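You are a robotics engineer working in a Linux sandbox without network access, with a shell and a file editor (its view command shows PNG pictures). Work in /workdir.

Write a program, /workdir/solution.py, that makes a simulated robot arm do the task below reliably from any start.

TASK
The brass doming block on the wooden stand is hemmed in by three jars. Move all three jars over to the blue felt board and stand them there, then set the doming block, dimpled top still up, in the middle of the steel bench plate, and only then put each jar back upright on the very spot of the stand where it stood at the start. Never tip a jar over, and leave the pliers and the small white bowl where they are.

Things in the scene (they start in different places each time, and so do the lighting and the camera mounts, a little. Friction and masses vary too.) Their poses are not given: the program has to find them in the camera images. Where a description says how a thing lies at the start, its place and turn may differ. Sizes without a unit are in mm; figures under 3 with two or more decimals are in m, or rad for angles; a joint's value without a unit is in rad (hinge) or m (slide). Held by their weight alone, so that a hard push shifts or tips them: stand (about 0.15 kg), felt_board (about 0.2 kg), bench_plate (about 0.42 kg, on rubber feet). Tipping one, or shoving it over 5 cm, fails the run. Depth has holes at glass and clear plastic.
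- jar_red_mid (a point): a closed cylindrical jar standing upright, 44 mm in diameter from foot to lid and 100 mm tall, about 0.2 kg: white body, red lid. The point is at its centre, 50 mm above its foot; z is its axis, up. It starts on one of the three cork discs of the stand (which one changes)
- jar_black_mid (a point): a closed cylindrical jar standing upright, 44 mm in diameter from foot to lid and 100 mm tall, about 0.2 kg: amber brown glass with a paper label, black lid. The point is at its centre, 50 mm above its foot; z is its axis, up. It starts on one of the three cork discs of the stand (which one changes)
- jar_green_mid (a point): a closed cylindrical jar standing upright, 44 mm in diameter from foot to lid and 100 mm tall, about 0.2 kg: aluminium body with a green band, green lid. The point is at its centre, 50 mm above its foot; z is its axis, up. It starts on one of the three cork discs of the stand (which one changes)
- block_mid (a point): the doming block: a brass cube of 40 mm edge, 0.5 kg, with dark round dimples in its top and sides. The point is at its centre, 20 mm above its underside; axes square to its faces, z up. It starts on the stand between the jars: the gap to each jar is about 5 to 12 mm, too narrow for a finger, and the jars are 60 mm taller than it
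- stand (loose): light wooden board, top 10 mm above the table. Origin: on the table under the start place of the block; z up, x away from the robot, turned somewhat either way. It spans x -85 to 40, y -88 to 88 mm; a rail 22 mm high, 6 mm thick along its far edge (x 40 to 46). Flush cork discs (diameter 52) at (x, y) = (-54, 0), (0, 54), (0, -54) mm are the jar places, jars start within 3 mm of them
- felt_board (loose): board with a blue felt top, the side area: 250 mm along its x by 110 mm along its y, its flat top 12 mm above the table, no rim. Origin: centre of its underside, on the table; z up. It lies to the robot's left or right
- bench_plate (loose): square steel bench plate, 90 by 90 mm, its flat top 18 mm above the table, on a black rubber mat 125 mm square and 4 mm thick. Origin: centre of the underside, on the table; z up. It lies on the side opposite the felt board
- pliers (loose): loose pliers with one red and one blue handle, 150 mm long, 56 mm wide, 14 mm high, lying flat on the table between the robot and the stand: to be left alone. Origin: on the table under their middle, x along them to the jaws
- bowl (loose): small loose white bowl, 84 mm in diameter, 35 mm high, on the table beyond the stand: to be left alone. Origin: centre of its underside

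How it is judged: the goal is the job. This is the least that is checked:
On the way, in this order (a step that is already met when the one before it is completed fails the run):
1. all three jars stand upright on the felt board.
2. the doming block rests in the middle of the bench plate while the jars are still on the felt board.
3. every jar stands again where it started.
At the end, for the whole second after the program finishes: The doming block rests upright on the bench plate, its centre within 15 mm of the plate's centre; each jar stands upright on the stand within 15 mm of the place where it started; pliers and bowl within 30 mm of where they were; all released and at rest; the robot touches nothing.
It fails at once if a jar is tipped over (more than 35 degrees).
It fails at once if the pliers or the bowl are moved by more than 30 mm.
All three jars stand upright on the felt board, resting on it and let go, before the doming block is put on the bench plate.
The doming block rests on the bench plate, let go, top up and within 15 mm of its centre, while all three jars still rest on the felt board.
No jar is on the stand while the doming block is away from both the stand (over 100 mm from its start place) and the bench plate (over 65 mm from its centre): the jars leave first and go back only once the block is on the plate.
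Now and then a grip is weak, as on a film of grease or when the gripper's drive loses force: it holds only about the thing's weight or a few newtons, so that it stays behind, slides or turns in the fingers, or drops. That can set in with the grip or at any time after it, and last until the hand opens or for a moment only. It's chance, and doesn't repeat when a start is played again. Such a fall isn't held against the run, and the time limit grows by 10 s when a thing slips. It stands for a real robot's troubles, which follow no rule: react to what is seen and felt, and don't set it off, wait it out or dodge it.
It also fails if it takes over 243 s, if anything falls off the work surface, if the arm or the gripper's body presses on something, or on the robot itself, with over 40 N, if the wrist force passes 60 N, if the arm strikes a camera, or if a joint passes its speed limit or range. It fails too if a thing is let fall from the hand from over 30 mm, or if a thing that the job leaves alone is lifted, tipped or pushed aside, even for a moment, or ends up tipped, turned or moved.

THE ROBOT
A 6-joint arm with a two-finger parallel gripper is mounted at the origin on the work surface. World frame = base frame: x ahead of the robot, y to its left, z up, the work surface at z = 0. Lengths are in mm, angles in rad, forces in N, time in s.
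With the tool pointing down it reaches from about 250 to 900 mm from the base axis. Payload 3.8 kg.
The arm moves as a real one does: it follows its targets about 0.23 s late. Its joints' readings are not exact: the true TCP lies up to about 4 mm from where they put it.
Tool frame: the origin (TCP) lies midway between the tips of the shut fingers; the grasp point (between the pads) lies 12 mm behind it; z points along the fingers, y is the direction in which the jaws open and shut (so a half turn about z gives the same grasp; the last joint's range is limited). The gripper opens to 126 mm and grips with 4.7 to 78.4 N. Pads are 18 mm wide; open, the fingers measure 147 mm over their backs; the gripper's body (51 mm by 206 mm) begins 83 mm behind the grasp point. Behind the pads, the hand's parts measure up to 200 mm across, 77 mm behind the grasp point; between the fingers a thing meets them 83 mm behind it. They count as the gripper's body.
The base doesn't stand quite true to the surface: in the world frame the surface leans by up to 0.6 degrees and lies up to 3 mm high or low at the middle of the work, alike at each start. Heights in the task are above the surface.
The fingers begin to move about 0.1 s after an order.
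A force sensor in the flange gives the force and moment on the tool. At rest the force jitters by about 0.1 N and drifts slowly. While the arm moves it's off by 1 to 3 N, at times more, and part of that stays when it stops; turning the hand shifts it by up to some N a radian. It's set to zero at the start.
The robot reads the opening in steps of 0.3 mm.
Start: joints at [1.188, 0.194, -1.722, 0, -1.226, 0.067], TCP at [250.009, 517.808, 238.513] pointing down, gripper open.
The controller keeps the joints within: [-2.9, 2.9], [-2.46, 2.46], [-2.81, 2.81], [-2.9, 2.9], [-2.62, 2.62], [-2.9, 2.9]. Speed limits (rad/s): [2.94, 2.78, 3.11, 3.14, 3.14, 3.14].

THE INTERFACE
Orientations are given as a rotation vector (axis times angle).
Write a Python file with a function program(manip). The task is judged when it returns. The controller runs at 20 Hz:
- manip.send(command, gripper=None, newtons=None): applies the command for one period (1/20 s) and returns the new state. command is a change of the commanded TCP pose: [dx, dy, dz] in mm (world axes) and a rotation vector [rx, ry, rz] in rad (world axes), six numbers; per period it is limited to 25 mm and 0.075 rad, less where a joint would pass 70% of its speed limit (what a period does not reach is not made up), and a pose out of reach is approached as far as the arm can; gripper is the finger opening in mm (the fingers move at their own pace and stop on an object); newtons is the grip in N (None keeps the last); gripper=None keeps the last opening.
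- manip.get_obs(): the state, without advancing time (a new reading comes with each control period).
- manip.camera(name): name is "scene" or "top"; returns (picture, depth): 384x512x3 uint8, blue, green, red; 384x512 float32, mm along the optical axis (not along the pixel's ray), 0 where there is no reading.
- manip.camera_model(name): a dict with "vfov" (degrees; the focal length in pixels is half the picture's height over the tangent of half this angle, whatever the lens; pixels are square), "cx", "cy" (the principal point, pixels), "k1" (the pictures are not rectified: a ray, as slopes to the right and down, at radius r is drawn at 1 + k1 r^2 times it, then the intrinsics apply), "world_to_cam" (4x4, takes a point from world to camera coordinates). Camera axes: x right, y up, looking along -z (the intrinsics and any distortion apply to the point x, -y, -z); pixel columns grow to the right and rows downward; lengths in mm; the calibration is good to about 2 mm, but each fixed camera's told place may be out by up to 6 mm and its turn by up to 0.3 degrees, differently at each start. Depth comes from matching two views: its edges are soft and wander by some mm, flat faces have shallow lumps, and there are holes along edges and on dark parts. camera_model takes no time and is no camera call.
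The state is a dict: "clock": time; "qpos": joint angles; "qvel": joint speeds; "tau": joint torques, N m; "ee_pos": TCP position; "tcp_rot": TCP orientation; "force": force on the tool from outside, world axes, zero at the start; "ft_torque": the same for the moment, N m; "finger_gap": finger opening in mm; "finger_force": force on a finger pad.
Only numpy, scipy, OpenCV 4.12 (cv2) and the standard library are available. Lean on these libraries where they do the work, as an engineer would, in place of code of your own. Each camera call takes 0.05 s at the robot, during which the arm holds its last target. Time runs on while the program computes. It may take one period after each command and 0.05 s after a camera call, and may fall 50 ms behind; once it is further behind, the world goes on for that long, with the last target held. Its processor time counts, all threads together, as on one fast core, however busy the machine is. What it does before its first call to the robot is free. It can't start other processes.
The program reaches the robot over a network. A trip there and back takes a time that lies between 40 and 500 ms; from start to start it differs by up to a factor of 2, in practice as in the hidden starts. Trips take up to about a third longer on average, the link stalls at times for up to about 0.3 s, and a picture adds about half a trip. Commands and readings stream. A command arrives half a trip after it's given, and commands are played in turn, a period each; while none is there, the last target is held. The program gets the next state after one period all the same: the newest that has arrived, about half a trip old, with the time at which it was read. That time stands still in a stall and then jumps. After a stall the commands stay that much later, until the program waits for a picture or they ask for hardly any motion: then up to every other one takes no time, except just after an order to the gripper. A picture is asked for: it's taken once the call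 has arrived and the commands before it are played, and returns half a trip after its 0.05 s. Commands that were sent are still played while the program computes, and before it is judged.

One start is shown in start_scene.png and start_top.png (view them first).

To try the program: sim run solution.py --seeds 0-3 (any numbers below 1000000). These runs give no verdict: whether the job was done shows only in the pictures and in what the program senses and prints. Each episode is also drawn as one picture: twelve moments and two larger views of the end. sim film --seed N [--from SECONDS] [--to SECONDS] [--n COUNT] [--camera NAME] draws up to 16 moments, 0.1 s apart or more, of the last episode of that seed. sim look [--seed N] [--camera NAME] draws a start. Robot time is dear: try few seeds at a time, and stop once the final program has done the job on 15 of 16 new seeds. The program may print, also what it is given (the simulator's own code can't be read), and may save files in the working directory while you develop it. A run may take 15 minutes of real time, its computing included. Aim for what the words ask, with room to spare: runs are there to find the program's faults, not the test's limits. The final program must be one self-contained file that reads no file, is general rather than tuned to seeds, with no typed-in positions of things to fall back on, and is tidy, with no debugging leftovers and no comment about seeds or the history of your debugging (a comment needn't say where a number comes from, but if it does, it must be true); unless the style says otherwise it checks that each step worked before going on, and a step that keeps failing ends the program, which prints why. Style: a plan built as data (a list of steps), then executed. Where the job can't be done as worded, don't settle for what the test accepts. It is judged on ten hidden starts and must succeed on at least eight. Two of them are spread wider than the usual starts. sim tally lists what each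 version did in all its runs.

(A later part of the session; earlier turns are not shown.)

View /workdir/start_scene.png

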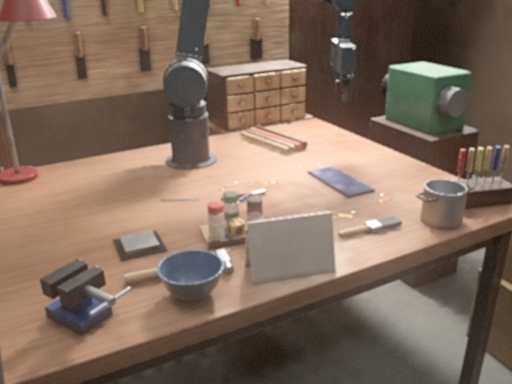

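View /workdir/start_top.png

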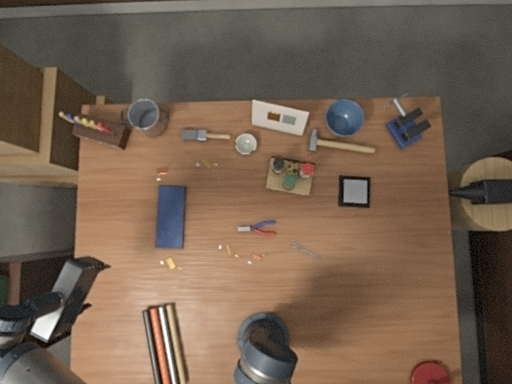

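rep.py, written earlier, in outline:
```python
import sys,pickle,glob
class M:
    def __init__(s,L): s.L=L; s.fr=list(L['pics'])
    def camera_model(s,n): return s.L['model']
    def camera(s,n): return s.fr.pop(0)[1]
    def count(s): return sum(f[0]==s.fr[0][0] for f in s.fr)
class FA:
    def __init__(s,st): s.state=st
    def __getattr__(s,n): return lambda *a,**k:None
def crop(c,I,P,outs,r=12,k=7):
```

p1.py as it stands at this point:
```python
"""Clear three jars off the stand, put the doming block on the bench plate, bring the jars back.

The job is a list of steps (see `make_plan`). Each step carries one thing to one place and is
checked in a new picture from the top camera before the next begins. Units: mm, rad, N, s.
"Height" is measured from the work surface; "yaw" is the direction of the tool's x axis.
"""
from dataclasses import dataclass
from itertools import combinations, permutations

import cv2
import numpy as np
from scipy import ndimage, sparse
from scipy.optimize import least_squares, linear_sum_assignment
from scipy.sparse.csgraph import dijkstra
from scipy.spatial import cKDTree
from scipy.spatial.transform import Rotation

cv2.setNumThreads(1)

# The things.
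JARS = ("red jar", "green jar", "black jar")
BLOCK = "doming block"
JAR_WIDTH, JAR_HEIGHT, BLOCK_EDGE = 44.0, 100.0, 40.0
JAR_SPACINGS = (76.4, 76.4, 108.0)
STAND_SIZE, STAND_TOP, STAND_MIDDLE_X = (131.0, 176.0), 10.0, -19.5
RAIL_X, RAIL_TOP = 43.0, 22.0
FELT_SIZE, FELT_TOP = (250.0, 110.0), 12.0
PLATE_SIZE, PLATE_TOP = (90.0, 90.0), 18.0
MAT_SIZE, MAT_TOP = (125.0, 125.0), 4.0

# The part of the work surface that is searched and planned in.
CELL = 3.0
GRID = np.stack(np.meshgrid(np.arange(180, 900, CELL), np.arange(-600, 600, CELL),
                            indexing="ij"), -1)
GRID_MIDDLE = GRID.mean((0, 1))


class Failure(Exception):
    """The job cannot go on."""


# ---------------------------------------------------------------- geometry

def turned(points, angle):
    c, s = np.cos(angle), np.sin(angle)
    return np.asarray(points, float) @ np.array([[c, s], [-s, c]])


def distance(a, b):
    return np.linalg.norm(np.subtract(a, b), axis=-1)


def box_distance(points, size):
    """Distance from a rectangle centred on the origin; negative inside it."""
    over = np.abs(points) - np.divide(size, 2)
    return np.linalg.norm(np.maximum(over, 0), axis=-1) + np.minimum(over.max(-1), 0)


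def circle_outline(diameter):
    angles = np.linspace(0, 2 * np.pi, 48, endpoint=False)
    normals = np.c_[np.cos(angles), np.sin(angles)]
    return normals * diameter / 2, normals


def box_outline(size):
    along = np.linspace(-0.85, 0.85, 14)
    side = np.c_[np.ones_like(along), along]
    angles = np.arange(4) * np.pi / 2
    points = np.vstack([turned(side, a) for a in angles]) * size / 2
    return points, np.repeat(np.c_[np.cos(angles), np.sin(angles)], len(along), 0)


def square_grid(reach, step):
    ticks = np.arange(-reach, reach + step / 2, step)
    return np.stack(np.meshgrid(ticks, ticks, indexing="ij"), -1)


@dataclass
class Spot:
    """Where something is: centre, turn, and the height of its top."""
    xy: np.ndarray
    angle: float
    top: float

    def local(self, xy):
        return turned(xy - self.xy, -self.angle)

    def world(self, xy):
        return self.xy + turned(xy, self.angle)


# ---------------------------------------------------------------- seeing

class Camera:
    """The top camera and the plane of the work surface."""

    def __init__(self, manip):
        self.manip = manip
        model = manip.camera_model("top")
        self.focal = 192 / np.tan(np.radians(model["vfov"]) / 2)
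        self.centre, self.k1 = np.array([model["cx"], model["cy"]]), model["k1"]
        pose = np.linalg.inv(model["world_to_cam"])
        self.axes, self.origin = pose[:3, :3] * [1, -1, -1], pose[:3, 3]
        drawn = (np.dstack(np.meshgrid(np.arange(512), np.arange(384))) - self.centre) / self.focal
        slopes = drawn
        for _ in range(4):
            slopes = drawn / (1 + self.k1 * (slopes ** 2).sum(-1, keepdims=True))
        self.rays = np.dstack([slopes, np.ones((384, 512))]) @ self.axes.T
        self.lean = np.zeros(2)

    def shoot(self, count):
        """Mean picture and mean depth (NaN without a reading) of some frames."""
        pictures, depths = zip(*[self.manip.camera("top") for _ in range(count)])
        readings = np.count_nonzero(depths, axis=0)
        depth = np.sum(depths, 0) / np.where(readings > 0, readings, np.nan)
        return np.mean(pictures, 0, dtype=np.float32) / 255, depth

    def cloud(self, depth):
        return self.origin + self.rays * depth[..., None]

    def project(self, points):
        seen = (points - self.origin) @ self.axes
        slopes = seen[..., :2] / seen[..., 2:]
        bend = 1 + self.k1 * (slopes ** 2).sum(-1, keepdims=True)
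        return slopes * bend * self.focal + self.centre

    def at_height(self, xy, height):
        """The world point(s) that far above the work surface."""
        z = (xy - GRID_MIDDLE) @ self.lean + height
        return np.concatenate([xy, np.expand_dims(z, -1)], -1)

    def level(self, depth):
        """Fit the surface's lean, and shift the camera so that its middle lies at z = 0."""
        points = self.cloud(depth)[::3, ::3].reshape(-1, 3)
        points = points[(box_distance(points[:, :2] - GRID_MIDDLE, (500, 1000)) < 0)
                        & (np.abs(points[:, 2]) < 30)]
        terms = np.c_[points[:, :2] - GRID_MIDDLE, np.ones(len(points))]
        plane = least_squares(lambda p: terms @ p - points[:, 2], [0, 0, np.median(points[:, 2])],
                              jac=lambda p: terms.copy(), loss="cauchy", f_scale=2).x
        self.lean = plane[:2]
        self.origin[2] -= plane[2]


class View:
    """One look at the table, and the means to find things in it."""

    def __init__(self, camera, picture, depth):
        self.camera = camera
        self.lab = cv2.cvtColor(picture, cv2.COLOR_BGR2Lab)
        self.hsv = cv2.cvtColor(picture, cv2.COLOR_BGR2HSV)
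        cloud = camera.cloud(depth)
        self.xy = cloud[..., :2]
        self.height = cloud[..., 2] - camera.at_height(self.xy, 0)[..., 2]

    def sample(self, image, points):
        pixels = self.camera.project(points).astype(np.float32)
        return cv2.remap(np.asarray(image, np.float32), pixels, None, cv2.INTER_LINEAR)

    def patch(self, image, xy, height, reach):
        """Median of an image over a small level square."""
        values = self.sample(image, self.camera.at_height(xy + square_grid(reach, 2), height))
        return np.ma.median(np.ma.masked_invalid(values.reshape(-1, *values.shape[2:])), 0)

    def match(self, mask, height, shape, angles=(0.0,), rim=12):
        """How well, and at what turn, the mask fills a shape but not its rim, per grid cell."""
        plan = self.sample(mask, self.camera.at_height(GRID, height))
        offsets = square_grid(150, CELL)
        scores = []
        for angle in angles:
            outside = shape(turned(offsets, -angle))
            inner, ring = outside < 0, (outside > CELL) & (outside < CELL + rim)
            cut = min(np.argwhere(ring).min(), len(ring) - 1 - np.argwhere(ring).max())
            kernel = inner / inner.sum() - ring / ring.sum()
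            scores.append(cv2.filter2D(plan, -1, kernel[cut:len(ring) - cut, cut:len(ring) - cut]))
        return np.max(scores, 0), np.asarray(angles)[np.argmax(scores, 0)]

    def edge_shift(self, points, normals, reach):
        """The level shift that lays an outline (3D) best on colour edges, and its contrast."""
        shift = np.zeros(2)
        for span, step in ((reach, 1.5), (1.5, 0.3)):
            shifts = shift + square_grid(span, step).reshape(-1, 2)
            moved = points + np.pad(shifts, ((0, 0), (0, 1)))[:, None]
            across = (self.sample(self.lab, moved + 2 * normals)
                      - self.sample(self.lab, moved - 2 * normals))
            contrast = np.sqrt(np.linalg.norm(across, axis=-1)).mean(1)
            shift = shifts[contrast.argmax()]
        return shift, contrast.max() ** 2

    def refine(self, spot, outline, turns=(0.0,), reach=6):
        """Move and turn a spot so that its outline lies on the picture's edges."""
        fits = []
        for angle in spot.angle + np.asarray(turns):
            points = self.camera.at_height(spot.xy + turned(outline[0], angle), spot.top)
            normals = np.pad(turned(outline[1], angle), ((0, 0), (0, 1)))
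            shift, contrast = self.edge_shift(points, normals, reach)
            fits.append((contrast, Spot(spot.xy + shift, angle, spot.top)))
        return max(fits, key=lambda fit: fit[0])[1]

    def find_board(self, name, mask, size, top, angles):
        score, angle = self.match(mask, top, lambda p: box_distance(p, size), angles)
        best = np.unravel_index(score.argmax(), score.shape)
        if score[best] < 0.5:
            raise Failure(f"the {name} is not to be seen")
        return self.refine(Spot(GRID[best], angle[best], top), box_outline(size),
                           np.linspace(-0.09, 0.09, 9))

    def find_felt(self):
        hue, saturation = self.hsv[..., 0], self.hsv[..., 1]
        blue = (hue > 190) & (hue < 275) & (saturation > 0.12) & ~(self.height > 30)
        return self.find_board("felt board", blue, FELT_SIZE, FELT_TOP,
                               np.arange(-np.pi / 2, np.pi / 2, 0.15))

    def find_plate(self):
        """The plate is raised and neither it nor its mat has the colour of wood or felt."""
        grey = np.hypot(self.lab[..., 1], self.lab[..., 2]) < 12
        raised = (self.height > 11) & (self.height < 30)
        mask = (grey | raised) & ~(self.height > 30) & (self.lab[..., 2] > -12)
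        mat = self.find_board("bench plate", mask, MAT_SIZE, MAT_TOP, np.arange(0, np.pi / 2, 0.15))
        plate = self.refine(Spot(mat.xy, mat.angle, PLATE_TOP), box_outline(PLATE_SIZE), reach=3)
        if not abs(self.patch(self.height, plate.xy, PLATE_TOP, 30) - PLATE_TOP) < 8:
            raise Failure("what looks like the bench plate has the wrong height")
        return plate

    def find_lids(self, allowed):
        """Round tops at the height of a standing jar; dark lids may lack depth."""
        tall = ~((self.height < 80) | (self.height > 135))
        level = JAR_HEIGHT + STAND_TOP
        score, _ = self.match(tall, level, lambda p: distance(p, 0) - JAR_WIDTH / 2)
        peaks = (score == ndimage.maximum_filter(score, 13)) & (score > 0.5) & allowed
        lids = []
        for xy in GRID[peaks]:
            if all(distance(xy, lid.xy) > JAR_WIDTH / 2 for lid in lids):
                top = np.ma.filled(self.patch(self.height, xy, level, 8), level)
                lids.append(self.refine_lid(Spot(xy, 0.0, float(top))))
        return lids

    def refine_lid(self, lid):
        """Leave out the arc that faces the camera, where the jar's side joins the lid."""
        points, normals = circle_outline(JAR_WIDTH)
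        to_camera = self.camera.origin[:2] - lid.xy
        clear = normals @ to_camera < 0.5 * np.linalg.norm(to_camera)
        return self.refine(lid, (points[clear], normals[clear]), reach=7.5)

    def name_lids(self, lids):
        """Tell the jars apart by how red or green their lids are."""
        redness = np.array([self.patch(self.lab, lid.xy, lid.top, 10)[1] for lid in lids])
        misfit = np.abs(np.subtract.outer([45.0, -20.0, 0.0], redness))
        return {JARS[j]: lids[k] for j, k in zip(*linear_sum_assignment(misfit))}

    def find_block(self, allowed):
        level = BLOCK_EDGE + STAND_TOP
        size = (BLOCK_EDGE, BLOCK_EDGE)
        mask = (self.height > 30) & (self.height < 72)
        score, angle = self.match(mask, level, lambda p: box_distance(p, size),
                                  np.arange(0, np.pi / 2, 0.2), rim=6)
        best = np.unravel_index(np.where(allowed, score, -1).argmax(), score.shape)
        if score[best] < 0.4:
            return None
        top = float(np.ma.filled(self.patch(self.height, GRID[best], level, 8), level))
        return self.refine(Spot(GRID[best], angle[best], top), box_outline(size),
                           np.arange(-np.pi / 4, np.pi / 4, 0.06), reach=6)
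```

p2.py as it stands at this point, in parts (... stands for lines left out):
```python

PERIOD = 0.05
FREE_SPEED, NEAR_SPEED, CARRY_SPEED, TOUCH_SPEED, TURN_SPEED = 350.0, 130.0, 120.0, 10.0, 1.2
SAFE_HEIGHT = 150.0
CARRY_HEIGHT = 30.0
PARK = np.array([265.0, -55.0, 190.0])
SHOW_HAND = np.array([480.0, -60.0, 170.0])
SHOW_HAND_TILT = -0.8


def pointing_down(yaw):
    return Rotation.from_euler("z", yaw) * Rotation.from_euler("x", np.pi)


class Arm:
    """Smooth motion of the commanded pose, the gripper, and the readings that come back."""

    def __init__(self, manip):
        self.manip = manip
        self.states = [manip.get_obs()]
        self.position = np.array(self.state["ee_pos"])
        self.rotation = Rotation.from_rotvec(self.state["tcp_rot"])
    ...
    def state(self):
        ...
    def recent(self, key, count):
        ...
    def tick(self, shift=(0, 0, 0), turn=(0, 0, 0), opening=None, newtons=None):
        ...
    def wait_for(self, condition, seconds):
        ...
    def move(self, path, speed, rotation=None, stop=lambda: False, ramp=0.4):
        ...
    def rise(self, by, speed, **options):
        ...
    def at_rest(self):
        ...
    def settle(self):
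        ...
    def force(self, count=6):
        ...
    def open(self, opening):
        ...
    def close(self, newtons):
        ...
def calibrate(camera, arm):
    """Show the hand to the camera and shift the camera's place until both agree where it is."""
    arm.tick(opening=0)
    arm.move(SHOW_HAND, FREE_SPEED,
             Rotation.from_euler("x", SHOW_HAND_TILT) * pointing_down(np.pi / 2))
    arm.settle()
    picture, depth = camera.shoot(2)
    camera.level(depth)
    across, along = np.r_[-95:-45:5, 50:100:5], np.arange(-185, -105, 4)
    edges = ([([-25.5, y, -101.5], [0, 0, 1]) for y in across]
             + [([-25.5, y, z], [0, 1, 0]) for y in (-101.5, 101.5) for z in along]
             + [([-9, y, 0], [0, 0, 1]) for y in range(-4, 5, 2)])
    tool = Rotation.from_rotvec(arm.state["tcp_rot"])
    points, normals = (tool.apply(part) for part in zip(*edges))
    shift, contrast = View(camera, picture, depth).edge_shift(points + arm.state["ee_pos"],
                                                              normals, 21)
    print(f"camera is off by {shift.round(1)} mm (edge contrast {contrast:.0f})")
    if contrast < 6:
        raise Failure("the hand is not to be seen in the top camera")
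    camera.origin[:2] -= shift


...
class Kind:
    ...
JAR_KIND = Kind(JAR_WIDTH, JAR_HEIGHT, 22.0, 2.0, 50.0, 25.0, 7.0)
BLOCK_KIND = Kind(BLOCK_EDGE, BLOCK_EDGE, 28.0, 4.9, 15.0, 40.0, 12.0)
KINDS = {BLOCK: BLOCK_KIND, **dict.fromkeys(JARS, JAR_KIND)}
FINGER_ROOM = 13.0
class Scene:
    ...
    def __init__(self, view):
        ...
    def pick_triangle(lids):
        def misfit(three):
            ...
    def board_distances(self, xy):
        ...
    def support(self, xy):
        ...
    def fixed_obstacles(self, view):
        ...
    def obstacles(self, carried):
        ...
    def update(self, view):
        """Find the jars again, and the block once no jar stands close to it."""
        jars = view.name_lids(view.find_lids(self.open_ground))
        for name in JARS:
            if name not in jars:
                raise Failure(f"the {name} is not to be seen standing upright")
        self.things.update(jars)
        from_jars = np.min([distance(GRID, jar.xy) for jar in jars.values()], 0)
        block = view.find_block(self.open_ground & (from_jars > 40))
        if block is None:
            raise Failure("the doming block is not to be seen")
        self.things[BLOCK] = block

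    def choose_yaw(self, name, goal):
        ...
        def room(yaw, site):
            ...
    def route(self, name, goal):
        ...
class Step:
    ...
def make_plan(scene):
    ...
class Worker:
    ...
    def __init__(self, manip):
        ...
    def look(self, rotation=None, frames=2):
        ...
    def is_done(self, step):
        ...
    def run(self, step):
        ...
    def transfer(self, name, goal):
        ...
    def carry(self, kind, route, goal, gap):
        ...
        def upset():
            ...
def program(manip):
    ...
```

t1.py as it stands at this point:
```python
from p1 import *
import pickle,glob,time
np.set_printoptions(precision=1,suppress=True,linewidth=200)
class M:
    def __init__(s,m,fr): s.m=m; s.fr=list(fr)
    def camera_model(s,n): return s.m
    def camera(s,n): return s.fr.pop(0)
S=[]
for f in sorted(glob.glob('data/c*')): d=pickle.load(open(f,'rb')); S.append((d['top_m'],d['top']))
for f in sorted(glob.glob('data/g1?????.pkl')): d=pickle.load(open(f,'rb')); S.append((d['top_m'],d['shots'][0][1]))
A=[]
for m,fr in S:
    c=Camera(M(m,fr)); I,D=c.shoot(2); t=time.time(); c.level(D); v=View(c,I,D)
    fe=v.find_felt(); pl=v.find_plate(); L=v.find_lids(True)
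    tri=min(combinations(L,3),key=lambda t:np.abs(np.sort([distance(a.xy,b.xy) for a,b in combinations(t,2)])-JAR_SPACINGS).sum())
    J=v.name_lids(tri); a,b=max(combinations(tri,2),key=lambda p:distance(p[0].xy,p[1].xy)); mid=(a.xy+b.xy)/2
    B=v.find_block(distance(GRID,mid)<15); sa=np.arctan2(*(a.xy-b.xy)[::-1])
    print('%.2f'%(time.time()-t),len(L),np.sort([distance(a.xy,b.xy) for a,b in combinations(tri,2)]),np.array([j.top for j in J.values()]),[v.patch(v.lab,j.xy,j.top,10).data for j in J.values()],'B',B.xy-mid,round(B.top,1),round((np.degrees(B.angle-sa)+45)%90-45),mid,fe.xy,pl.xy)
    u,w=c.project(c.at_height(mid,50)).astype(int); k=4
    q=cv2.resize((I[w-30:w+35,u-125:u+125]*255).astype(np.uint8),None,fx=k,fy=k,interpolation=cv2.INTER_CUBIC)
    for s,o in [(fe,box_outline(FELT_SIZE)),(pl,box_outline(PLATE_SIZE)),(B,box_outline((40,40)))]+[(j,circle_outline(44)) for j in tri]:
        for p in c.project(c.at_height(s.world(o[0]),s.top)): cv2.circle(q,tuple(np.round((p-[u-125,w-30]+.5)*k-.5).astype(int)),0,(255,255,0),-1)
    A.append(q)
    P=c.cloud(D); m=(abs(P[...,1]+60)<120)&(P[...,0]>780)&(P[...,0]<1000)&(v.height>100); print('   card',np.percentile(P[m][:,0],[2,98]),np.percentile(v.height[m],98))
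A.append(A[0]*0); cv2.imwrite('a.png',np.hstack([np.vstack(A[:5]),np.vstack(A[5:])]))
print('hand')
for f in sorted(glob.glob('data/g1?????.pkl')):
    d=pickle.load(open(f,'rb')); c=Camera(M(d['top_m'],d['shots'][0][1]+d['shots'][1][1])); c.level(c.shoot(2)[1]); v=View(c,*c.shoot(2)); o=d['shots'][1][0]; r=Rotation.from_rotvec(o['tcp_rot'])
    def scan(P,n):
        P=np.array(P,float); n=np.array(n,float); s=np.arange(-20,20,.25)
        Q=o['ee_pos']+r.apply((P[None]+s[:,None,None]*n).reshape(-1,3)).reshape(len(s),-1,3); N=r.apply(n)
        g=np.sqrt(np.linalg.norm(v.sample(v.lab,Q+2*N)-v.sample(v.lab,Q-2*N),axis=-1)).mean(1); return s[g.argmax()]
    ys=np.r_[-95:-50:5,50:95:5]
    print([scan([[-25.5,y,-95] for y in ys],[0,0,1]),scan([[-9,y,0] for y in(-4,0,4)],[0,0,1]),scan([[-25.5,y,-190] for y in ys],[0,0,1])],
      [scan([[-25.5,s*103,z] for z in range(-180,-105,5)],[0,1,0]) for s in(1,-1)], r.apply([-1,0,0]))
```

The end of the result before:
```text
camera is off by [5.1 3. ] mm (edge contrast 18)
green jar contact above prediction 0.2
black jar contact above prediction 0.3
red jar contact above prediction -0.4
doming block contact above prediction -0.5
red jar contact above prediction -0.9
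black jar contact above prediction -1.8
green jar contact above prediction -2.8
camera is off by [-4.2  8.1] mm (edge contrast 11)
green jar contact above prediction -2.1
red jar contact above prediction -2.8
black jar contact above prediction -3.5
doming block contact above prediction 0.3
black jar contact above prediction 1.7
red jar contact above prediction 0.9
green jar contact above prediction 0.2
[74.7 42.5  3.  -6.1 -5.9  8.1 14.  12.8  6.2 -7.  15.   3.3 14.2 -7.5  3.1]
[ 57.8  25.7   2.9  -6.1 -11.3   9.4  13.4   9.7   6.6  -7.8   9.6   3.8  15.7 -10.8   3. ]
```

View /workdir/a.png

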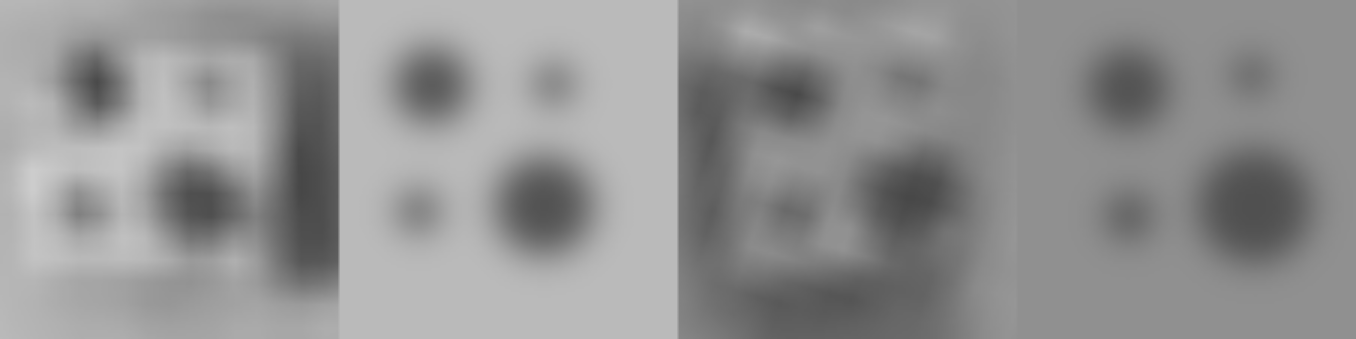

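```bash
cd /workdir; python3 - <<'E'
s=open('p1.py').read()
a=s.index("    def edge_shift"); b=s.index("    def find_felt")
s=s[:a]+'''    def edge_shift(self, points, normals, colour, reach):
        """The level shift at which a 3D outline best bounds a colour, and how well (0 to 1)."""
        difference = np.linalg.norm((self.lab - np.float32(colour)) * np.float32([0.6, 1, 1]), axis=-1)
        other = difference / (difference + 12)
        shift = np.zeros(2)
        for span, step in ((reach, 1.5), (1.5, 0.3)):
            shifts = shift + square_grid(span, step).reshape(-1, 2)
            moved = points + np.pad(shifts, ((0, 0), (0, 1)))[:, None]
            contrast = (self.sample(other, moved + 3 * normals)
                        - self.sample(other, moved - 3 * normals)).mean(1)
            shift = shifts[contrast.argmax()]
        return shift, contrast.max()

    def refine(self, spot, outline, turns=(0.0,), below_top=0.0):
        """Move and turn a spot until its outline bounds the colour seen at its centre."""
        colour = self.patch(self.lab, spot.xy, spot.top, 10)
        fits = []
        for angle in spot.angle + np.asarray(turns):
            points = self.camera.at_height(spot.xy + turned(outline[0], angle), spot.top - below_top)
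            normals = np.pad(turned(outline[1], angle), ((0, 0), (0, 1)))
            shift, contrast = self.edge_shift(points, normals, colour, 7.5)
            fits.append((contrast, Spot(spot.xy + shift, angle, spot.top)))
        return max(fits, key=lambda fit: fit[0])[1]

    def find_rectangle(self, name, mask, size, top, angles):
        score, angle = self.match(mask, top, lambda p: box_distance(p, size), angles)
        best = np.unravel_index(score.argmax(), score.shape)
        if score[best] < 0.5:
            raise Failure(f"the {name} is not to be seen")
        return Spot(GRID[best], angle[best], top)

'''+s[b:]
s=s.replace('''        return self.find_board("felt board", blue, FELT_SIZE, FELT_TOP,
                               np.arange(-np.pi / 2, np.pi / 2, 0.15))
''','''        felt = self.find_rectangle("felt board", blue, FELT_SIZE, FELT_TOP,
                                   np.arange(-np.pi / 2, np.pi / 2, 0.15))
        return self.refine(felt, box_outline(FELT_SIZE), FINE_TURNS)
''')
s=s.replace('''self.find_board("bench plate", mask, MAT_SIZE, MAT_TOP, np.arange(0, np.pi / 2, 0.15))''','''self.find_rectangle("bench plate", mask, MAT_SIZE, MAT_TOP,
                                  np.arange(0, np.pi / 2, 0.15))''').replace("box_outline(PLATE_SIZE), reach=3)","box_outline(PLATE_SIZE), FINE_TURNS)")
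s=s.replace("GRID_MIDDLE = GRID.mean((0, 1))\n","GRID_MIDDLE = GRID.mean((0, 1))\nFINE_TURNS = np.linspace(-0.09, 0.09, 7)\n")
a=s.index('        """Leave out the arc'); b=s.index("    def name_lids")
s=s[:a]+'''        """On the side that faces the camera, a lid's colour ends at its lower rim."""
        outline = circle_outline(JAR_WIDTH)
        facing = outline[1] @ (self.camera.origin[:2] - lid.xy) > 0
        return self.refine(lid, outline, below_top=LID_HEIGHT * facing)

'''+s[b:]
a=s.index("    def find_block")
s=s[:a]+'''    def find_block(self, allowed):
        """Find the block by its height, then its exact place and turn by the dimples on top."""
        level = BLOCK_EDGE + STAND_TOP
        mask = (self.height > 30) & (self.height < 72)
        score, _ = self.match(mask, level, lambda p: distance(p, 0) - BLOCK_EDGE / 2, rim=9)
        best = np.unravel_index(np.where(allowed, score, -1).argmax(), score.shape)
        if score[best] < 0.3:
            raise Failure("the doming block is not to be seen")
        top = float(np.ma.filled(self.patch(self.height, GRID[best], level, 8), level))
        face, window = square_grid(16, 1), square_grid(26, 1)
        dimples = sum(distance(face, (x, y)) < radius for x, y, radius in DIMPLES)
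        template = ndimage.gaussian_filter(-dimples.astype(np.float32), 2.5)
        fits = []
        for angle in np.arange(-np.pi, np.pi, 0.04):
            seen = self.sample(self.lightness,
                               self.camera.at_height(GRID[best] + turned(window, angle), top))
            _, likeness, _, (column, row) = cv2.minMaxLoc(
                cv2.matchTemplate(seen, template, cv2.TM_CCOEFF_NORMED))
            offset = window[row, column] - face[0, 0]
            fits.append((likeness, Spot(GRID[best] + turned(offset, angle), angle, top)))
        likeness, block = max(fits, key=lambda fit: fit[0])
        mark('block', round(float(score[best]),2), round(likeness,2))
        if likeness < 0.6:
            raise Failure("the doming block does not show its dimpled top")
        return block
'''
s=s.replace("        self.hsv =","        self.lightness = self.lab[..., 0].copy()\n        self.hsv =")
s=s.replace("JAR_SPACINGS =","LID_HEIGHT = 12.0\nDIMPLES = ((-9, -9.3, 8.5), (10.7, 10.5, 6), (-10.4, 11.6, 3.8), (12, -9.8, 3))  # x, y, radius\nJAR_SPACINGS =")
open('p1.py','w').write(s)

s=open('p2.py').read()
a=s.index("    across, along ="); b=s.index("    camera.origin[:2] -= shift")
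s=s[:a]+'''    view, tcp = View(camera, picture, depth), arm.state["ee_pos"]
    tool = Rotation.from_rotvec(arm.state["tcp_rot"])
    colour = np.median(view.sample(view.lab, tcp + tool.apply(HAND_FACE)[None])[0], 0)
    points, normals = (tool.apply(part) for part in zip(*HAND_EDGES))
    shift, contrast = view.edge_shift(tcp + points, normals, colour, 21)
    print(f"camera is off by {shift.round(1)} mm (edge contrast {contrast:.2f})")
    if contrast < 0.15:
        raise Failure("the hand is not to be seen in the top camera")
'''+s[b:]
s=s.replace('''SHOW_HAND_TILT = -0.8
''','''SHOW_HAND_TILT = -0.8

# The side of the hand that then faces the camera, in the tool frame: points within it, and
# points of its outline (front edge, both ends, fingertips) with their outward normals.
HAND_FACE = [(-25.5, y, -150) for y in range(-70, 71, 5)]
HAND_EDGES = ([((-25.5, s * y, -101.5), (0, 0, 1)) for s in (-1, 1) for y in range(50, 100, 5)]
              + [((-25.5, s * 101.5, z), (0, s, 0)) for s in (-1, 1) for z in range(-185, -105, 4)]
              + [((-9, y, 0), (0, 0, 1)) for y in range(-4, 5, 2)])
''')
open('p2.py','w').write(s)
s=open('rep.py').read().replace("np.set_print","def mark(*a): print(a,end=' ')\nnp.set_print",1); open('rep.py','w').write(s)
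E
python3 - <<'E'
s=open('/workdir/p2.py').read()
s=s.replace('''        block = view.find_block(self.open_ground & (from_jars > 40))
        if block is None:
            raise Failure("the doming block is not to be seen")
        self.things[BLOCK] = block
''','''        self.things[BLOCK] = view.find_block(self.open_ground & (from_jars > 40))
''')
open('/workdir/p2.py','w').write(s)
E
python3 rep.py data/r5164092386.pkl data/r5154578864.pkl | grep -v -e close -e open | sed 's/array//g'; cp a.png b.png
sed -i '1a import p1; p1.mark=lambda *a: print(a,end=" ")' t1.py; sed -i 's/,\[v.patch(v.lab,j.xy,j.top,10).data for j in J.values()\]//; /card/d' t1.py;  python3 t1.py
```

View /workdir/b.png

```text
camera is off by [4.5 9.6] mm (edge contrast 0.26)
[([519.9, 113.1]), ([522.9,  -4.5]), ([466.5,  45. ]), ([521.4,  54.3])] 0
('block', 0.8, 0.92) [([519.6, 113.1]), ([ 516.3, -357.3]), ([466.5,  45.3]), ([520. ,  50.9])] 80
('block', 0.86, 0.91) [([513. , 101.1]), ([ 516.3, -357.3]), ([ 444.3, -353.1]), ([519.8,  49.9])] 80
('block', 0.88, 0.91) [([ 360.9, -359.7]), ([ 516.3, -357. ]), ([ 444.3, -354. ]), ([520. ,  50.4])] 80
('block', 0.64, 0.92) [([ 362.1, -358.8]), ([ 516.6, -356.1]), ([ 444.3, -353.7]), ([494.5, 242. ])] 85
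('block', 0.62, 0.92) [([515.7,  97.5]), ([ 516.6, -357.3]), ([ 444.3, -353.7]), ([494.3, 242.1])] 85
('block', 0.62, 0.92) [([515.4,  97.5]), ([ 516.6, -357.6]), ([468.3,  43.2]), ([494.3, 242.1])] 85
('block', 0.61, 0.92) [([515.7,  97.2]), ([531. ,  -3.3]), ([468.3,  43.2]), ([494.3, 242.2])] 85
camera is off by [-3.3 13.8] mm (edge contrast 0.19)
[([619.2, -48. ]), ([652.2,  13.8]), ([690. , -82.8]), ([671.1, -34.5])] 0
('block', 0.79, 0.91) [([618. , -48.3]), ([645. , 240.6]), ([689.4, -82.5]), ([667.5, -34.4])] 86
('block', 0.85, 0.92) [([565.5, 223.8]), ([647.4, 239.7]), ([691.8, -83.7]), ([667.6, -34.5])] 86
('block', 0.89, 0.93) [([564.9, 222.9]), ([647.4, 239.1]), ([480.9, 219.6]), ([667.5, -34.6])] 86
('block', 0.58, 0.94) [([565.5, 223.5]), ([647.1, 240. ]), ([484.2, 213. ]), ([ 533.6, -235.4])] 88
('block', 0.65, 0.94) [([564. , 223.5]), ([648., 240.]), ([684.9, -79.8]), ([ 533.4, -235.3])] 88
('block', 0.67, 0.94) [([612.9, -53.1]), ([647.7, 239.7]), ([683.1, -78.9]), ([ 533.4, -235.3])] 88
('block', 0.66, 0.93) [([611.7, -52.5]), ([652.5,  18.6]), ([683.7, -79.5]), ([ 533.4, -235.4])] 88
('block', 0.74, 0.92) 0.87 7 [ 81.4  81.7 104.3] [110.3 107.6 108. ] B [-2.9 -0.3] 48.1 -4 [667.8 -20.1] [547.5 254.7] [ 532.2 -222. ]
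('block', 0.77, 0.91) 0.75 5 [ 74.   76.3 110. ] [109.8 109.8 108. ] B [ 2.1 -0.7] 49.4 -14 [521.9  60.5] [ 452.7 -353.4] [491.7 252.6]
('block', 0.77, 0.83) 0.67 5 [ 74.7  75.3 105.2] [109.8 111.3 111.7] B [2.  2.5] 48.9 -14 [488.9  47.2] [459.9 367.5] [ 510.3 -318.3]
('block', 0.8, 0.8) 0.68 6 [ 73.1  75.9 105.3] [109.3 108.9 110.2] B [4.1 1. ] 49.7 -5 [558.8 -23.8] [494.7 396. ] [ 425.1 -398.4]
Traceback (most recent call last):
  File "/workdir/t1.py", line 18, in <module>
    B=v.find_block(distance(GRID,mid)<15); sa=np.arctan2(*(a.xy-b.xy)[::-1])
  File "/workdir/p1.py", line 263, in find_block
    raise Failure("the doming block is not to be seen")
p1.Failure: the doming block is not to be seen
```

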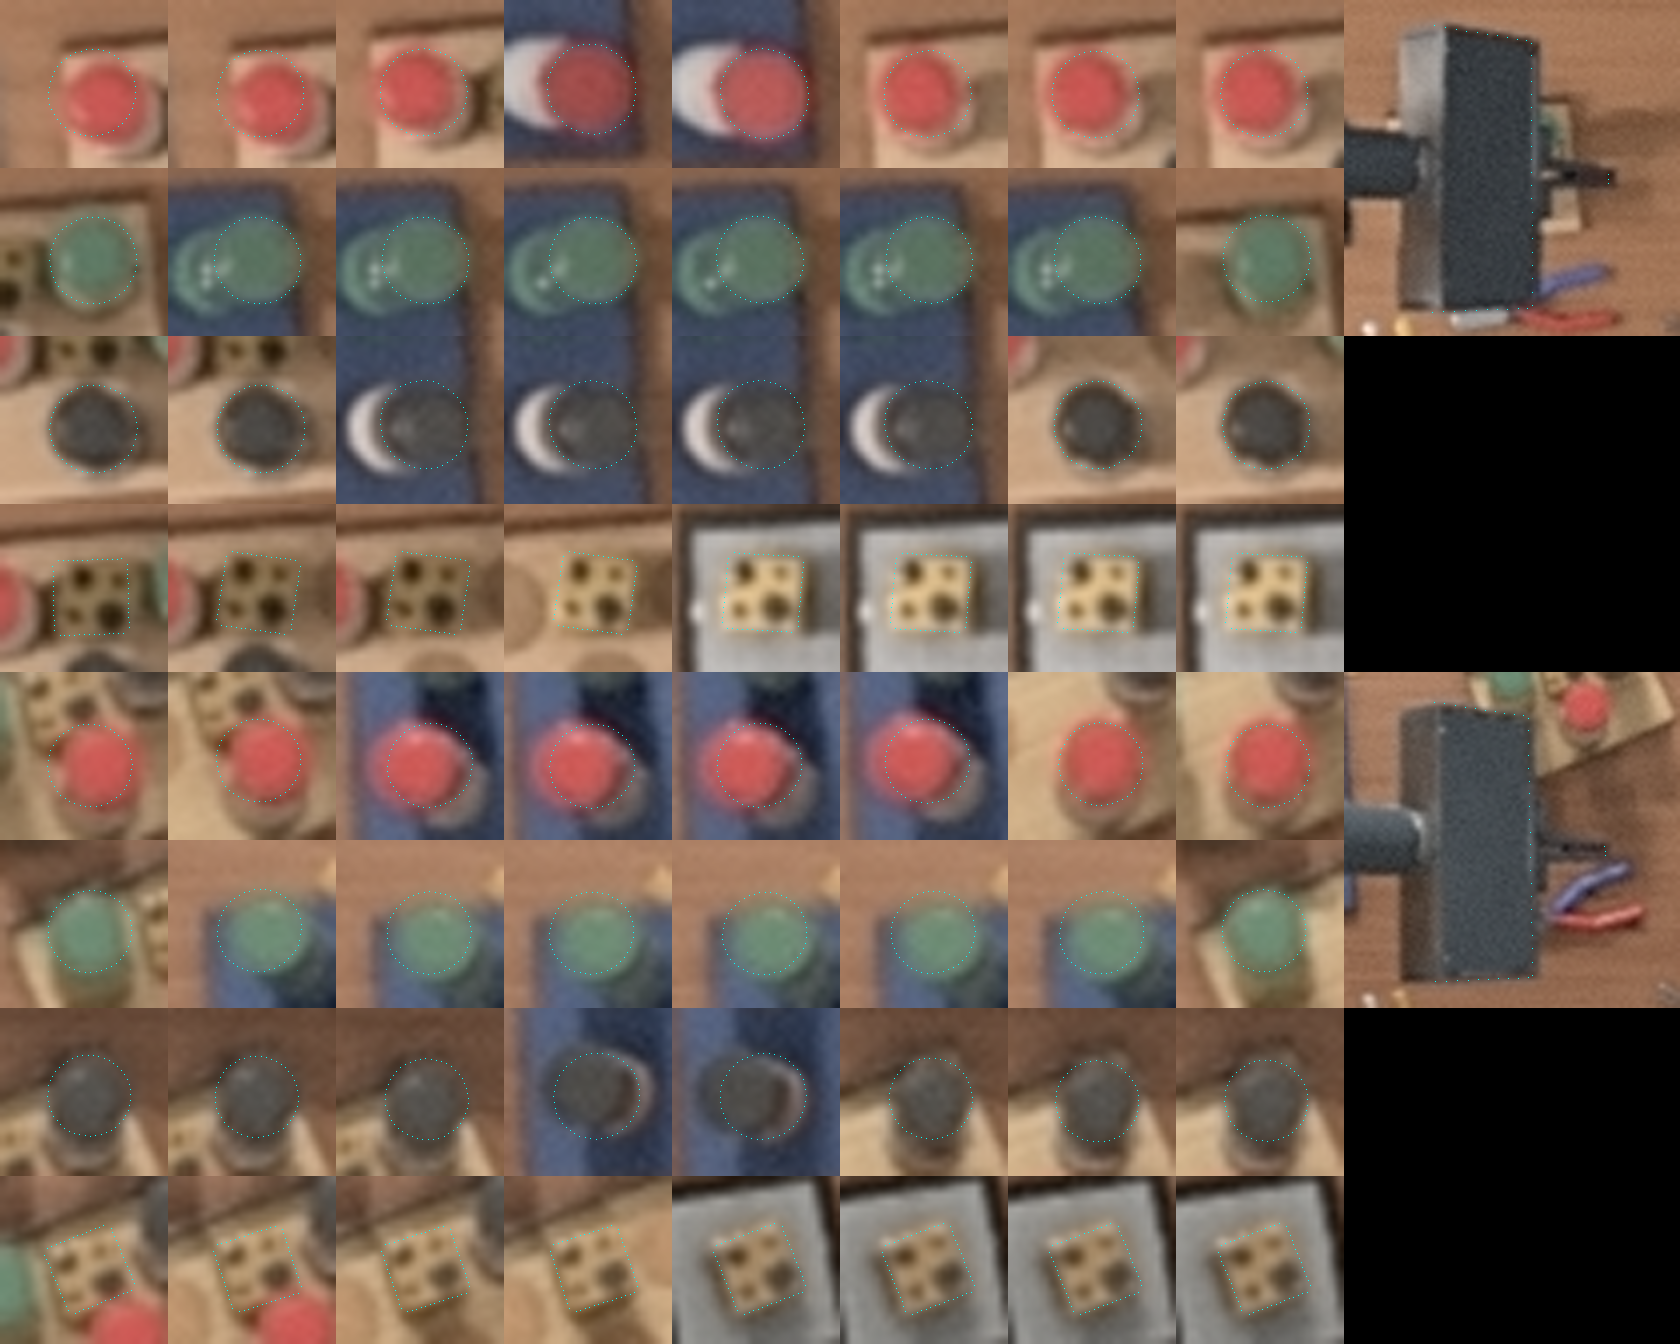

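```bash
cd /workdir; python3 - <<'E'
s=open('p1.py').read()
s=s.replace('''        difference = np.linalg.norm((self.lab - np.float32(colour)) * np.float32([0.6, 1, 1]), axis=-1)
        other = difference / (difference + 12)
''','''        other = np.linalg.norm(self.lab - np.float32(colour), axis=-1)
''').replace('''            contrast = (self.sample(other, moved + 3 * normals)
                        - self.sample(other, moved - 3 * normals)).mean(1)
''','''            rise = self.sample(other, moved + 2 * normals) - self.sample(other, moved - 2 * normals)
            contrast = np.arcsinh(rise / 4).mean(1)
''').replace(", and how well (0 to 1).",", and how clearly.")
s=s.replace("if score[best] < 0.3:","if score[best] < 0.15:")
open('p1.py','w').write(s)
E
python3 rep.py data/r5164092386.pkl data/r5154578864.pkl | grep -v -e close -e open | sed 's/array//g'; cp a.png b.png;  python3 t1.py
```

View /workdir/b.png

```text
camera is off by [5.1 3. ] mm (edge contrast 1.91)
[([514.2, 112.2]), ([528.,   3.]), ([466.2,  52.8]), ([521.1,  57.6])] 0
('block', 0.79, 0.91) [([513.9, 112.5]), ([ 516.9, -351. ]), ([466.2,  52.8]), ([519.1,  57.6])] 75
('block', 0.86, 0.92) [([513.9, 112.2]), ([ 516.6, -351.3]), ([ 443.4, -345. ]), ([519.,  57.])] 75
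('block', 0.88, 0.91) [([ 361.2, -351.3]), ([ 516.6, -351. ]), ([ 443.7, -345.3]), ([520. ,  56.4])] 75
('block', 0.64, 0.92) [([ 360.9, -351.3]), ([ 516.3, -350.4]), ([ 443.7, -345. ]), ([494.4, 249.1])] 79
('block', 0.62, 0.92) [([516.3, 108.3]), ([ 516.3, -351. ]), ([ 443.7, -345.3]), ([494.1, 249. ])] 82
('block', 0.62, 0.92) [([516.3, 108.3]), ([ 516.6, -351.6]), ([467.7,  50.1]), ([494.1, 249. ])] 82
('block', 0.61, 0.92) [([516.6, 108.3]), ([531.3,   3.3]), ([467.7,  49.8]), ([494.4, 249.1])] 79
camera is off by [-3.9  8.1] mm (edge contrast 1.52)
[([621.6, -48.6]), ([653.4,  22.2]), ([687.3, -76.8]), ([670.3, -27.3])] 0
('block', 0.81, 0.91) [([621.3, -48.6]), ([646.8, 243.3]), ([686.7, -76.5]), ([668.4, -28.1])] 88
('block', 0.87, 0.92) [([568.2, 237.9]), ([646.8, 243.6]), ([687.6, -76.8]), ([668.6, -28.2])] 88
('block', 0.88, 0.93) [([568.2, 237.6]), ([647.1, 243.6]), ([480.9, 227.1]), ([668.5, -28.3])] 88
('block', 0.59, 0.93) [([568.8, 237.6]), ([646.5, 243.9]), ([481.5, 227.7]), ([ 533.9, -230.3])] 0
('block', 0.65, 0.93) [([569.1, 237.9]), ([647.1, 243.9]), ([674.4, -75. ]), ([ 533.6, -230.2])] 88
('block', 0.67, 0.94) [([616.8, -48. ]), ([646.8, 243.3]), ([674.7, -75. ]), ([ 534.5, -229.9])] 0
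('block', 0.66, 0.93) [([616.5, -48. ]), ([655.2,  24. ]), ([674.7, -75. ]), ([ 533.8, -230.4])] 0
('block', 0.74, 0.92) 0.85 7 [ 70.9  77.6 104.5] [110.3 107.6 108. ] B [-1.2 -1.2] 48.1 -1 [666.1 -19.2] [558.3 250.2] [ 532.5 -222.3]
('block', 0.77, 0.91) 0.67 5 [ 74.1  76.6 109.4] [109.8 109.8 108. ] B [ 1.1 -1.2] 49.4 -12 [522.9  60.9] [ 447. -345.] [491.7 252.9]
('block', 0.77, 0.83) 0.57 5 [ 75.6  77.1 105.2] [109.8 111.3 111.7] B [0.2 1.4] 48.9 -15 [490.6  48.3] [468.9 365.4] [ 510.6 -317.7]
('block', 0.8, 0.8) 0.67 6 [ 73.6  76.2 108. ] [109.3 108.9 110.2] B [3.8 0.1] 49.7 -4 [559.  -22.9] [486.  405.6] [ 425.7 -397.8]
('block', 0.86, 0.83) 0.54 9 [ 75.2  79.7 106.9] [110.5 108.4 108.8] B [-0.9 -0.4] 48.1 -1 [627.8  35.4] [ 555.9 -306. ] [509.4 277.8]
('block', 0.8, 0.83) 0.74 8 [ 74.   78.  110.2] [108.2 111.8 110.8] B [ 1.4 -1.6] 48.1 9 [566.7 122.1] [616.2 308.4] [ 456.6 -231.3]
('block', 0.71, 0.91) 0.68 5 [ 71.7  73.8 105.3] [110.4 109.8 110.1] B [1.4 1.2] 51.9 7 [671.9 -43.5] [379.5 212.7] [ 536.7 -238.8]
('block', 0.72, 0.81) 0.65 6 [ 76.9  78.2 106.8] [109.9 107.4 109. ] B [3.3 3.7] 49.8 -8 [519.   54.9] [389.1 238.8] [ 601.8 -249. ]
('block', 0.73, 0.87) 0.66 7 [ 74.8  75.5 109.5] [109.1 110.  109.6] B [2.6 1.7] 50.2 13 [587.   -2.9] [471.6 299.1] [ 498.6 -307.5]
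hand
[np.float64(-8.25), np.float64(0.75), np.float64(-7.5)] [np.float64(-3.75), np.float64(0.25)] [ 0.  -0.7  0.7]
[np.float64(-7.0), np.float64(-2.75), np.float64(-6.5)] [np.float64(-3.75), np.float64(-0.25)] [ 0.  -0.7  0.7]
[np.float64(-4.75), np.float64(0.75), np.float64(-5.0)] [np.float64(-0.25), np.float64(2.25)] [ 0.  -0.7  0.7]
```

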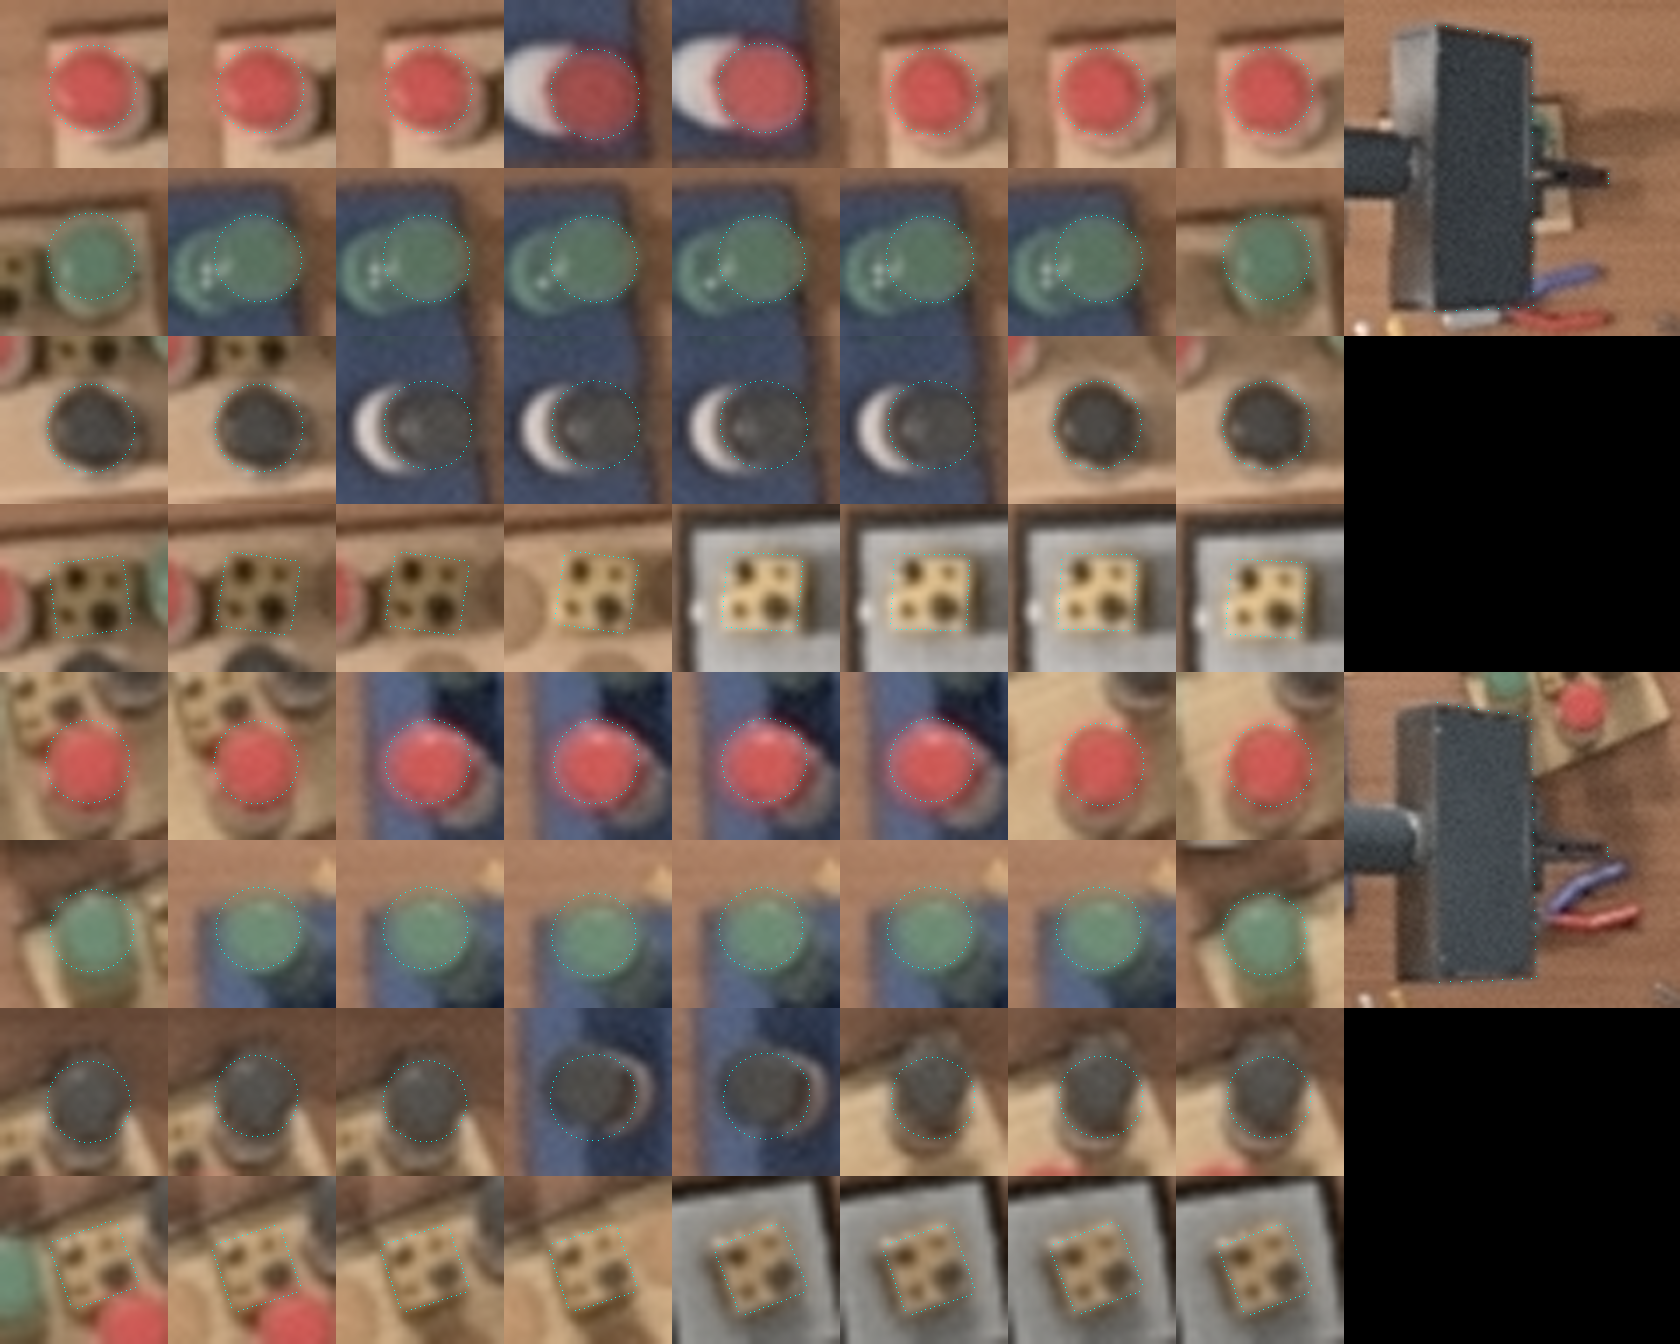

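```bash
cd /workdir; cat > t3.py <<'E'
from rep import *
import rep; rep.mark=lambda *a:None
def variants(v,lid):
    o=circle_outline(44); tc=v.camera.origin[:2]-lid.xy; cs=o[1]@tc/np.linalg.norm(tc); out=[]
    k=cs<0.5; out.append(v.refine(lid,(o[0][k],o[1][k])).xy)
    o2=circle_outline(42); out.append(v.refine(lid,(o2[0][k],o2[1][k])).xy)
    out.append(v.refine(lid,o,below_top=30*(cs>0)).xy)
    g=square_grid(36,1.5); xy=lid.xy
    for _ in range(2):
        h=v.sample(np.nan_to_num(v.height,nan=0),v.camera.at_height(xy+g,lid.top)); w=np.clip((h-lid.top+14)/8,0,1)*(distance(g,0)<32)
        xy=xy+(g*w[...,None]).sum((0,1))/w.sum()
    out.append(xy); return np.array(out)
for f in sys.argv[1:]:
    L=pickle.load(open(f,'rb')); m=M(L); c=Camera(m); calibrate(c,FA(L['obs'][m.fr[0][0]-1])); sc=None; R={n:[] for n in JARS}
    while m.fr:
        v=View(c,*c.shoot(m.count()))
        if sc is None: sc=Scene(v)
        else: sc.things.update(v.name_lids(v.find_lids(sc.open_ground)))
        for n in JARS: R[n].append(np.r_[sc.things[n].xy,(variants(v,sc.things[n])-sc.things[n].xy).ravel()])
    for n in JARS: print(n); print(np.array(R[n]))
E
python3 t3.py data/r5164092386.pkl data/r5154578864.pkl
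```

```text
camera is off by [5.1 3. ] mm (edge contrast 1.91)
red jar
[[ 514.2  112.2   -0.9   -0.6   -0.6    0.     0.6    0.3   -1.3   -0.4]
 [ 513.9  112.5   -0.6   -1.2    0.     0.     0.6    0.    -0.7   -0.9]
 [ 513.9  112.2   -0.6   -1.5   -0.3   -0.6    0.9   -0.3    0.5   -1.6]
 [ 361.2 -351.3    0.     0.6    0.3   -0.3   -0.3   -2.1   -0.1    2.9]
 [ 360.9 -351.3    0.3    0.3   -0.6   -0.6   -0.6   -2.4   -0.1    3.9]
 [ 516.3  108.3   -0.9   -0.9   -0.9   -0.3    0.9    0.3   -0.6    0.8]
 [ 516.3  108.3   -1.2   -1.2   -1.2   -0.6    0.6    0.3   -1.1   -0.7]
 [ 516.6  108.3   -1.8   -1.5   -1.5   -0.6    0.6    0.3    0.1    0.3]]
green jar
[[ 528.     3.     1.8    0.3    2.7    0.9    1.5    0.    -4.1   -3.2]
 [ 516.9 -351.    -0.3    0.    -0.6   -0.9    0.9   -3.9   -2.3    1.1]
 [ 516.6 -351.3    0.     0.3   -0.3   -0.3    1.2   -4.2   -0.5    3.3]
 [ 516.6 -351.    -0.3   -0.3    0.    -1.2    0.6   -2.4   -0.8    2.9]
 [ 516.3 -350.4   -0.3    0.6    0.3   -0.9    0.9   -2.4    1.3    0.7]
 [ 516.3 -351.     0.     0.3    0.6   -0.9    0.9   -4.5   -0.4    2.4]
 [ 516.6 -351.6    0.     0.9    0.    -0.3    0.6   -3.9   -1.5    2.3]
 [ 531.3    3.3   -0.9   -0.9    0.3   -0.6    0.     0.9   -0.9   -4.2]]
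black jar
[[ 466.2   52.8   -0.3    0.     0.6    0.9    0.     0.    -0.7    0.7]
 [ 466.2   52.8    0.    -0.3    0.6    0.6    0.3    0.3   -0.     0.1]
 [ 443.4 -345.     1.8   -9.    -0.3    0.6    0.9   -6.3    0.1   -5.2]
 [ 443.7 -345.3   -0.3   -7.2   -0.3   -8.1    0.6   -6.    -1.7   -3.6]
 [ 443.7 -345.     1.2   -8.1    1.2    0.6    0.9   -6.3   -0.4   -4.8]
 [ 443.7 -345.3    1.8    1.2    0.9    0.6    0.6   -6.    -1.1   -4.5]
 [ 467.7   50.1    0.6    0.6    1.2    0.9    0.6    0.3    0.6    2.1]
 [ 467.7   49.8    0.3    0.6    0.9    1.8    0.6    0.6    0.2    1.5]]
camera is off by [-3.9  8.1] mm (edge contrast 1.52)
red jar
[[621.6 -48.6  -3.    0.   -1.8   0.3   1.2  -0.9  -3.8   0.4]
 [621.3 -48.6  -3.    0.   -1.2   0.3   1.2  -0.9  -3.5  -0.2]
 [568.2 237.9  -1.5  -3.3  -0.9  -3.3  -0.3  -1.8  -5.1  -4.6]
 [568.2 237.6  -1.5  -2.7   0.   -2.4   0.3  -0.9  -5.1  -2.3]
 [568.8 237.6  -1.8  -2.4  -1.8  -2.4  -0.6   0.   -6.3  -1.9]
 [569.1 237.9  -2.4  -3.3  -1.8  -3.3  -0.6  -0.3  -5.5  -2.9]
 [616.8 -48.   -2.1   0.6  -0.6   0.3   0.3  -0.6  -1.7  -0.1]
 [616.5 -48.   -1.5   0.6  -0.3   0.    0.9   0.   -2.2   0.1]]
green jar
[[653.4  22.2  -1.8  -0.3  -0.3  -0.6   1.2   0.3  -5.1  -1. ]
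 [646.8 243.3  -4.2  -3.3  -3.6  -2.7   3.    3.6  -8.1  -5. ]
 [646.8 243.6  -4.2  -3.9  -3.6  -3.    3.6   3.3  -7.1  -5.5]
 [647.1 243.6  -4.5  -3.9  -3.9  -2.1   3.6   3.3  -6.6  -4.4]
 [646.5 243.9  -4.2  -3.9  -3.6  -3.6   3.6   3.3  -8.1  -5.3]
 [647.1 243.9  -4.2  -3.6  -3.6  -3.    3.6   3.   -7.6  -5.1]
 [646.8 243.3  -4.2  -3.   -3.6  -2.1   3.3   3.   -8.6  -4.9]
 [655.2  24.   -1.8  -0.3  -0.3  -0.3  -1.8  -0.3  -4.1   0.8]]
black jar
[[687.3 -76.8   2.7  -0.9  -9.    1.2   2.1  -0.9   0.9  -1.3]
 [686.7 -76.5  -8.4   0.9  -7.8   0.6   2.4  -1.2   0.5  -2.3]
 [687.6 -76.8   2.4  -0.9  -9.    1.5   2.1  -0.9  -0.4  -1.6]
 [480.9 227.1   8.7   0.    9.   -0.3   4.8  -5.7   7.    2.9]
 [481.5 227.7   7.2   0.    7.8  -0.9   4.2  -6.9   6.4   0.4]
 [674.4 -75.   -4.2   1.5  -2.4   1.2  -5.1   2.1   6.3  -0.8]
 [674.7 -75.   -3.9   1.5  -3.    2.1  -6.3   3.    6.7  -1.1]
 [674.7 -75.   -2.4   1.2  -1.5   0.6  -5.7   2.7   6.7  -0.8]]
```

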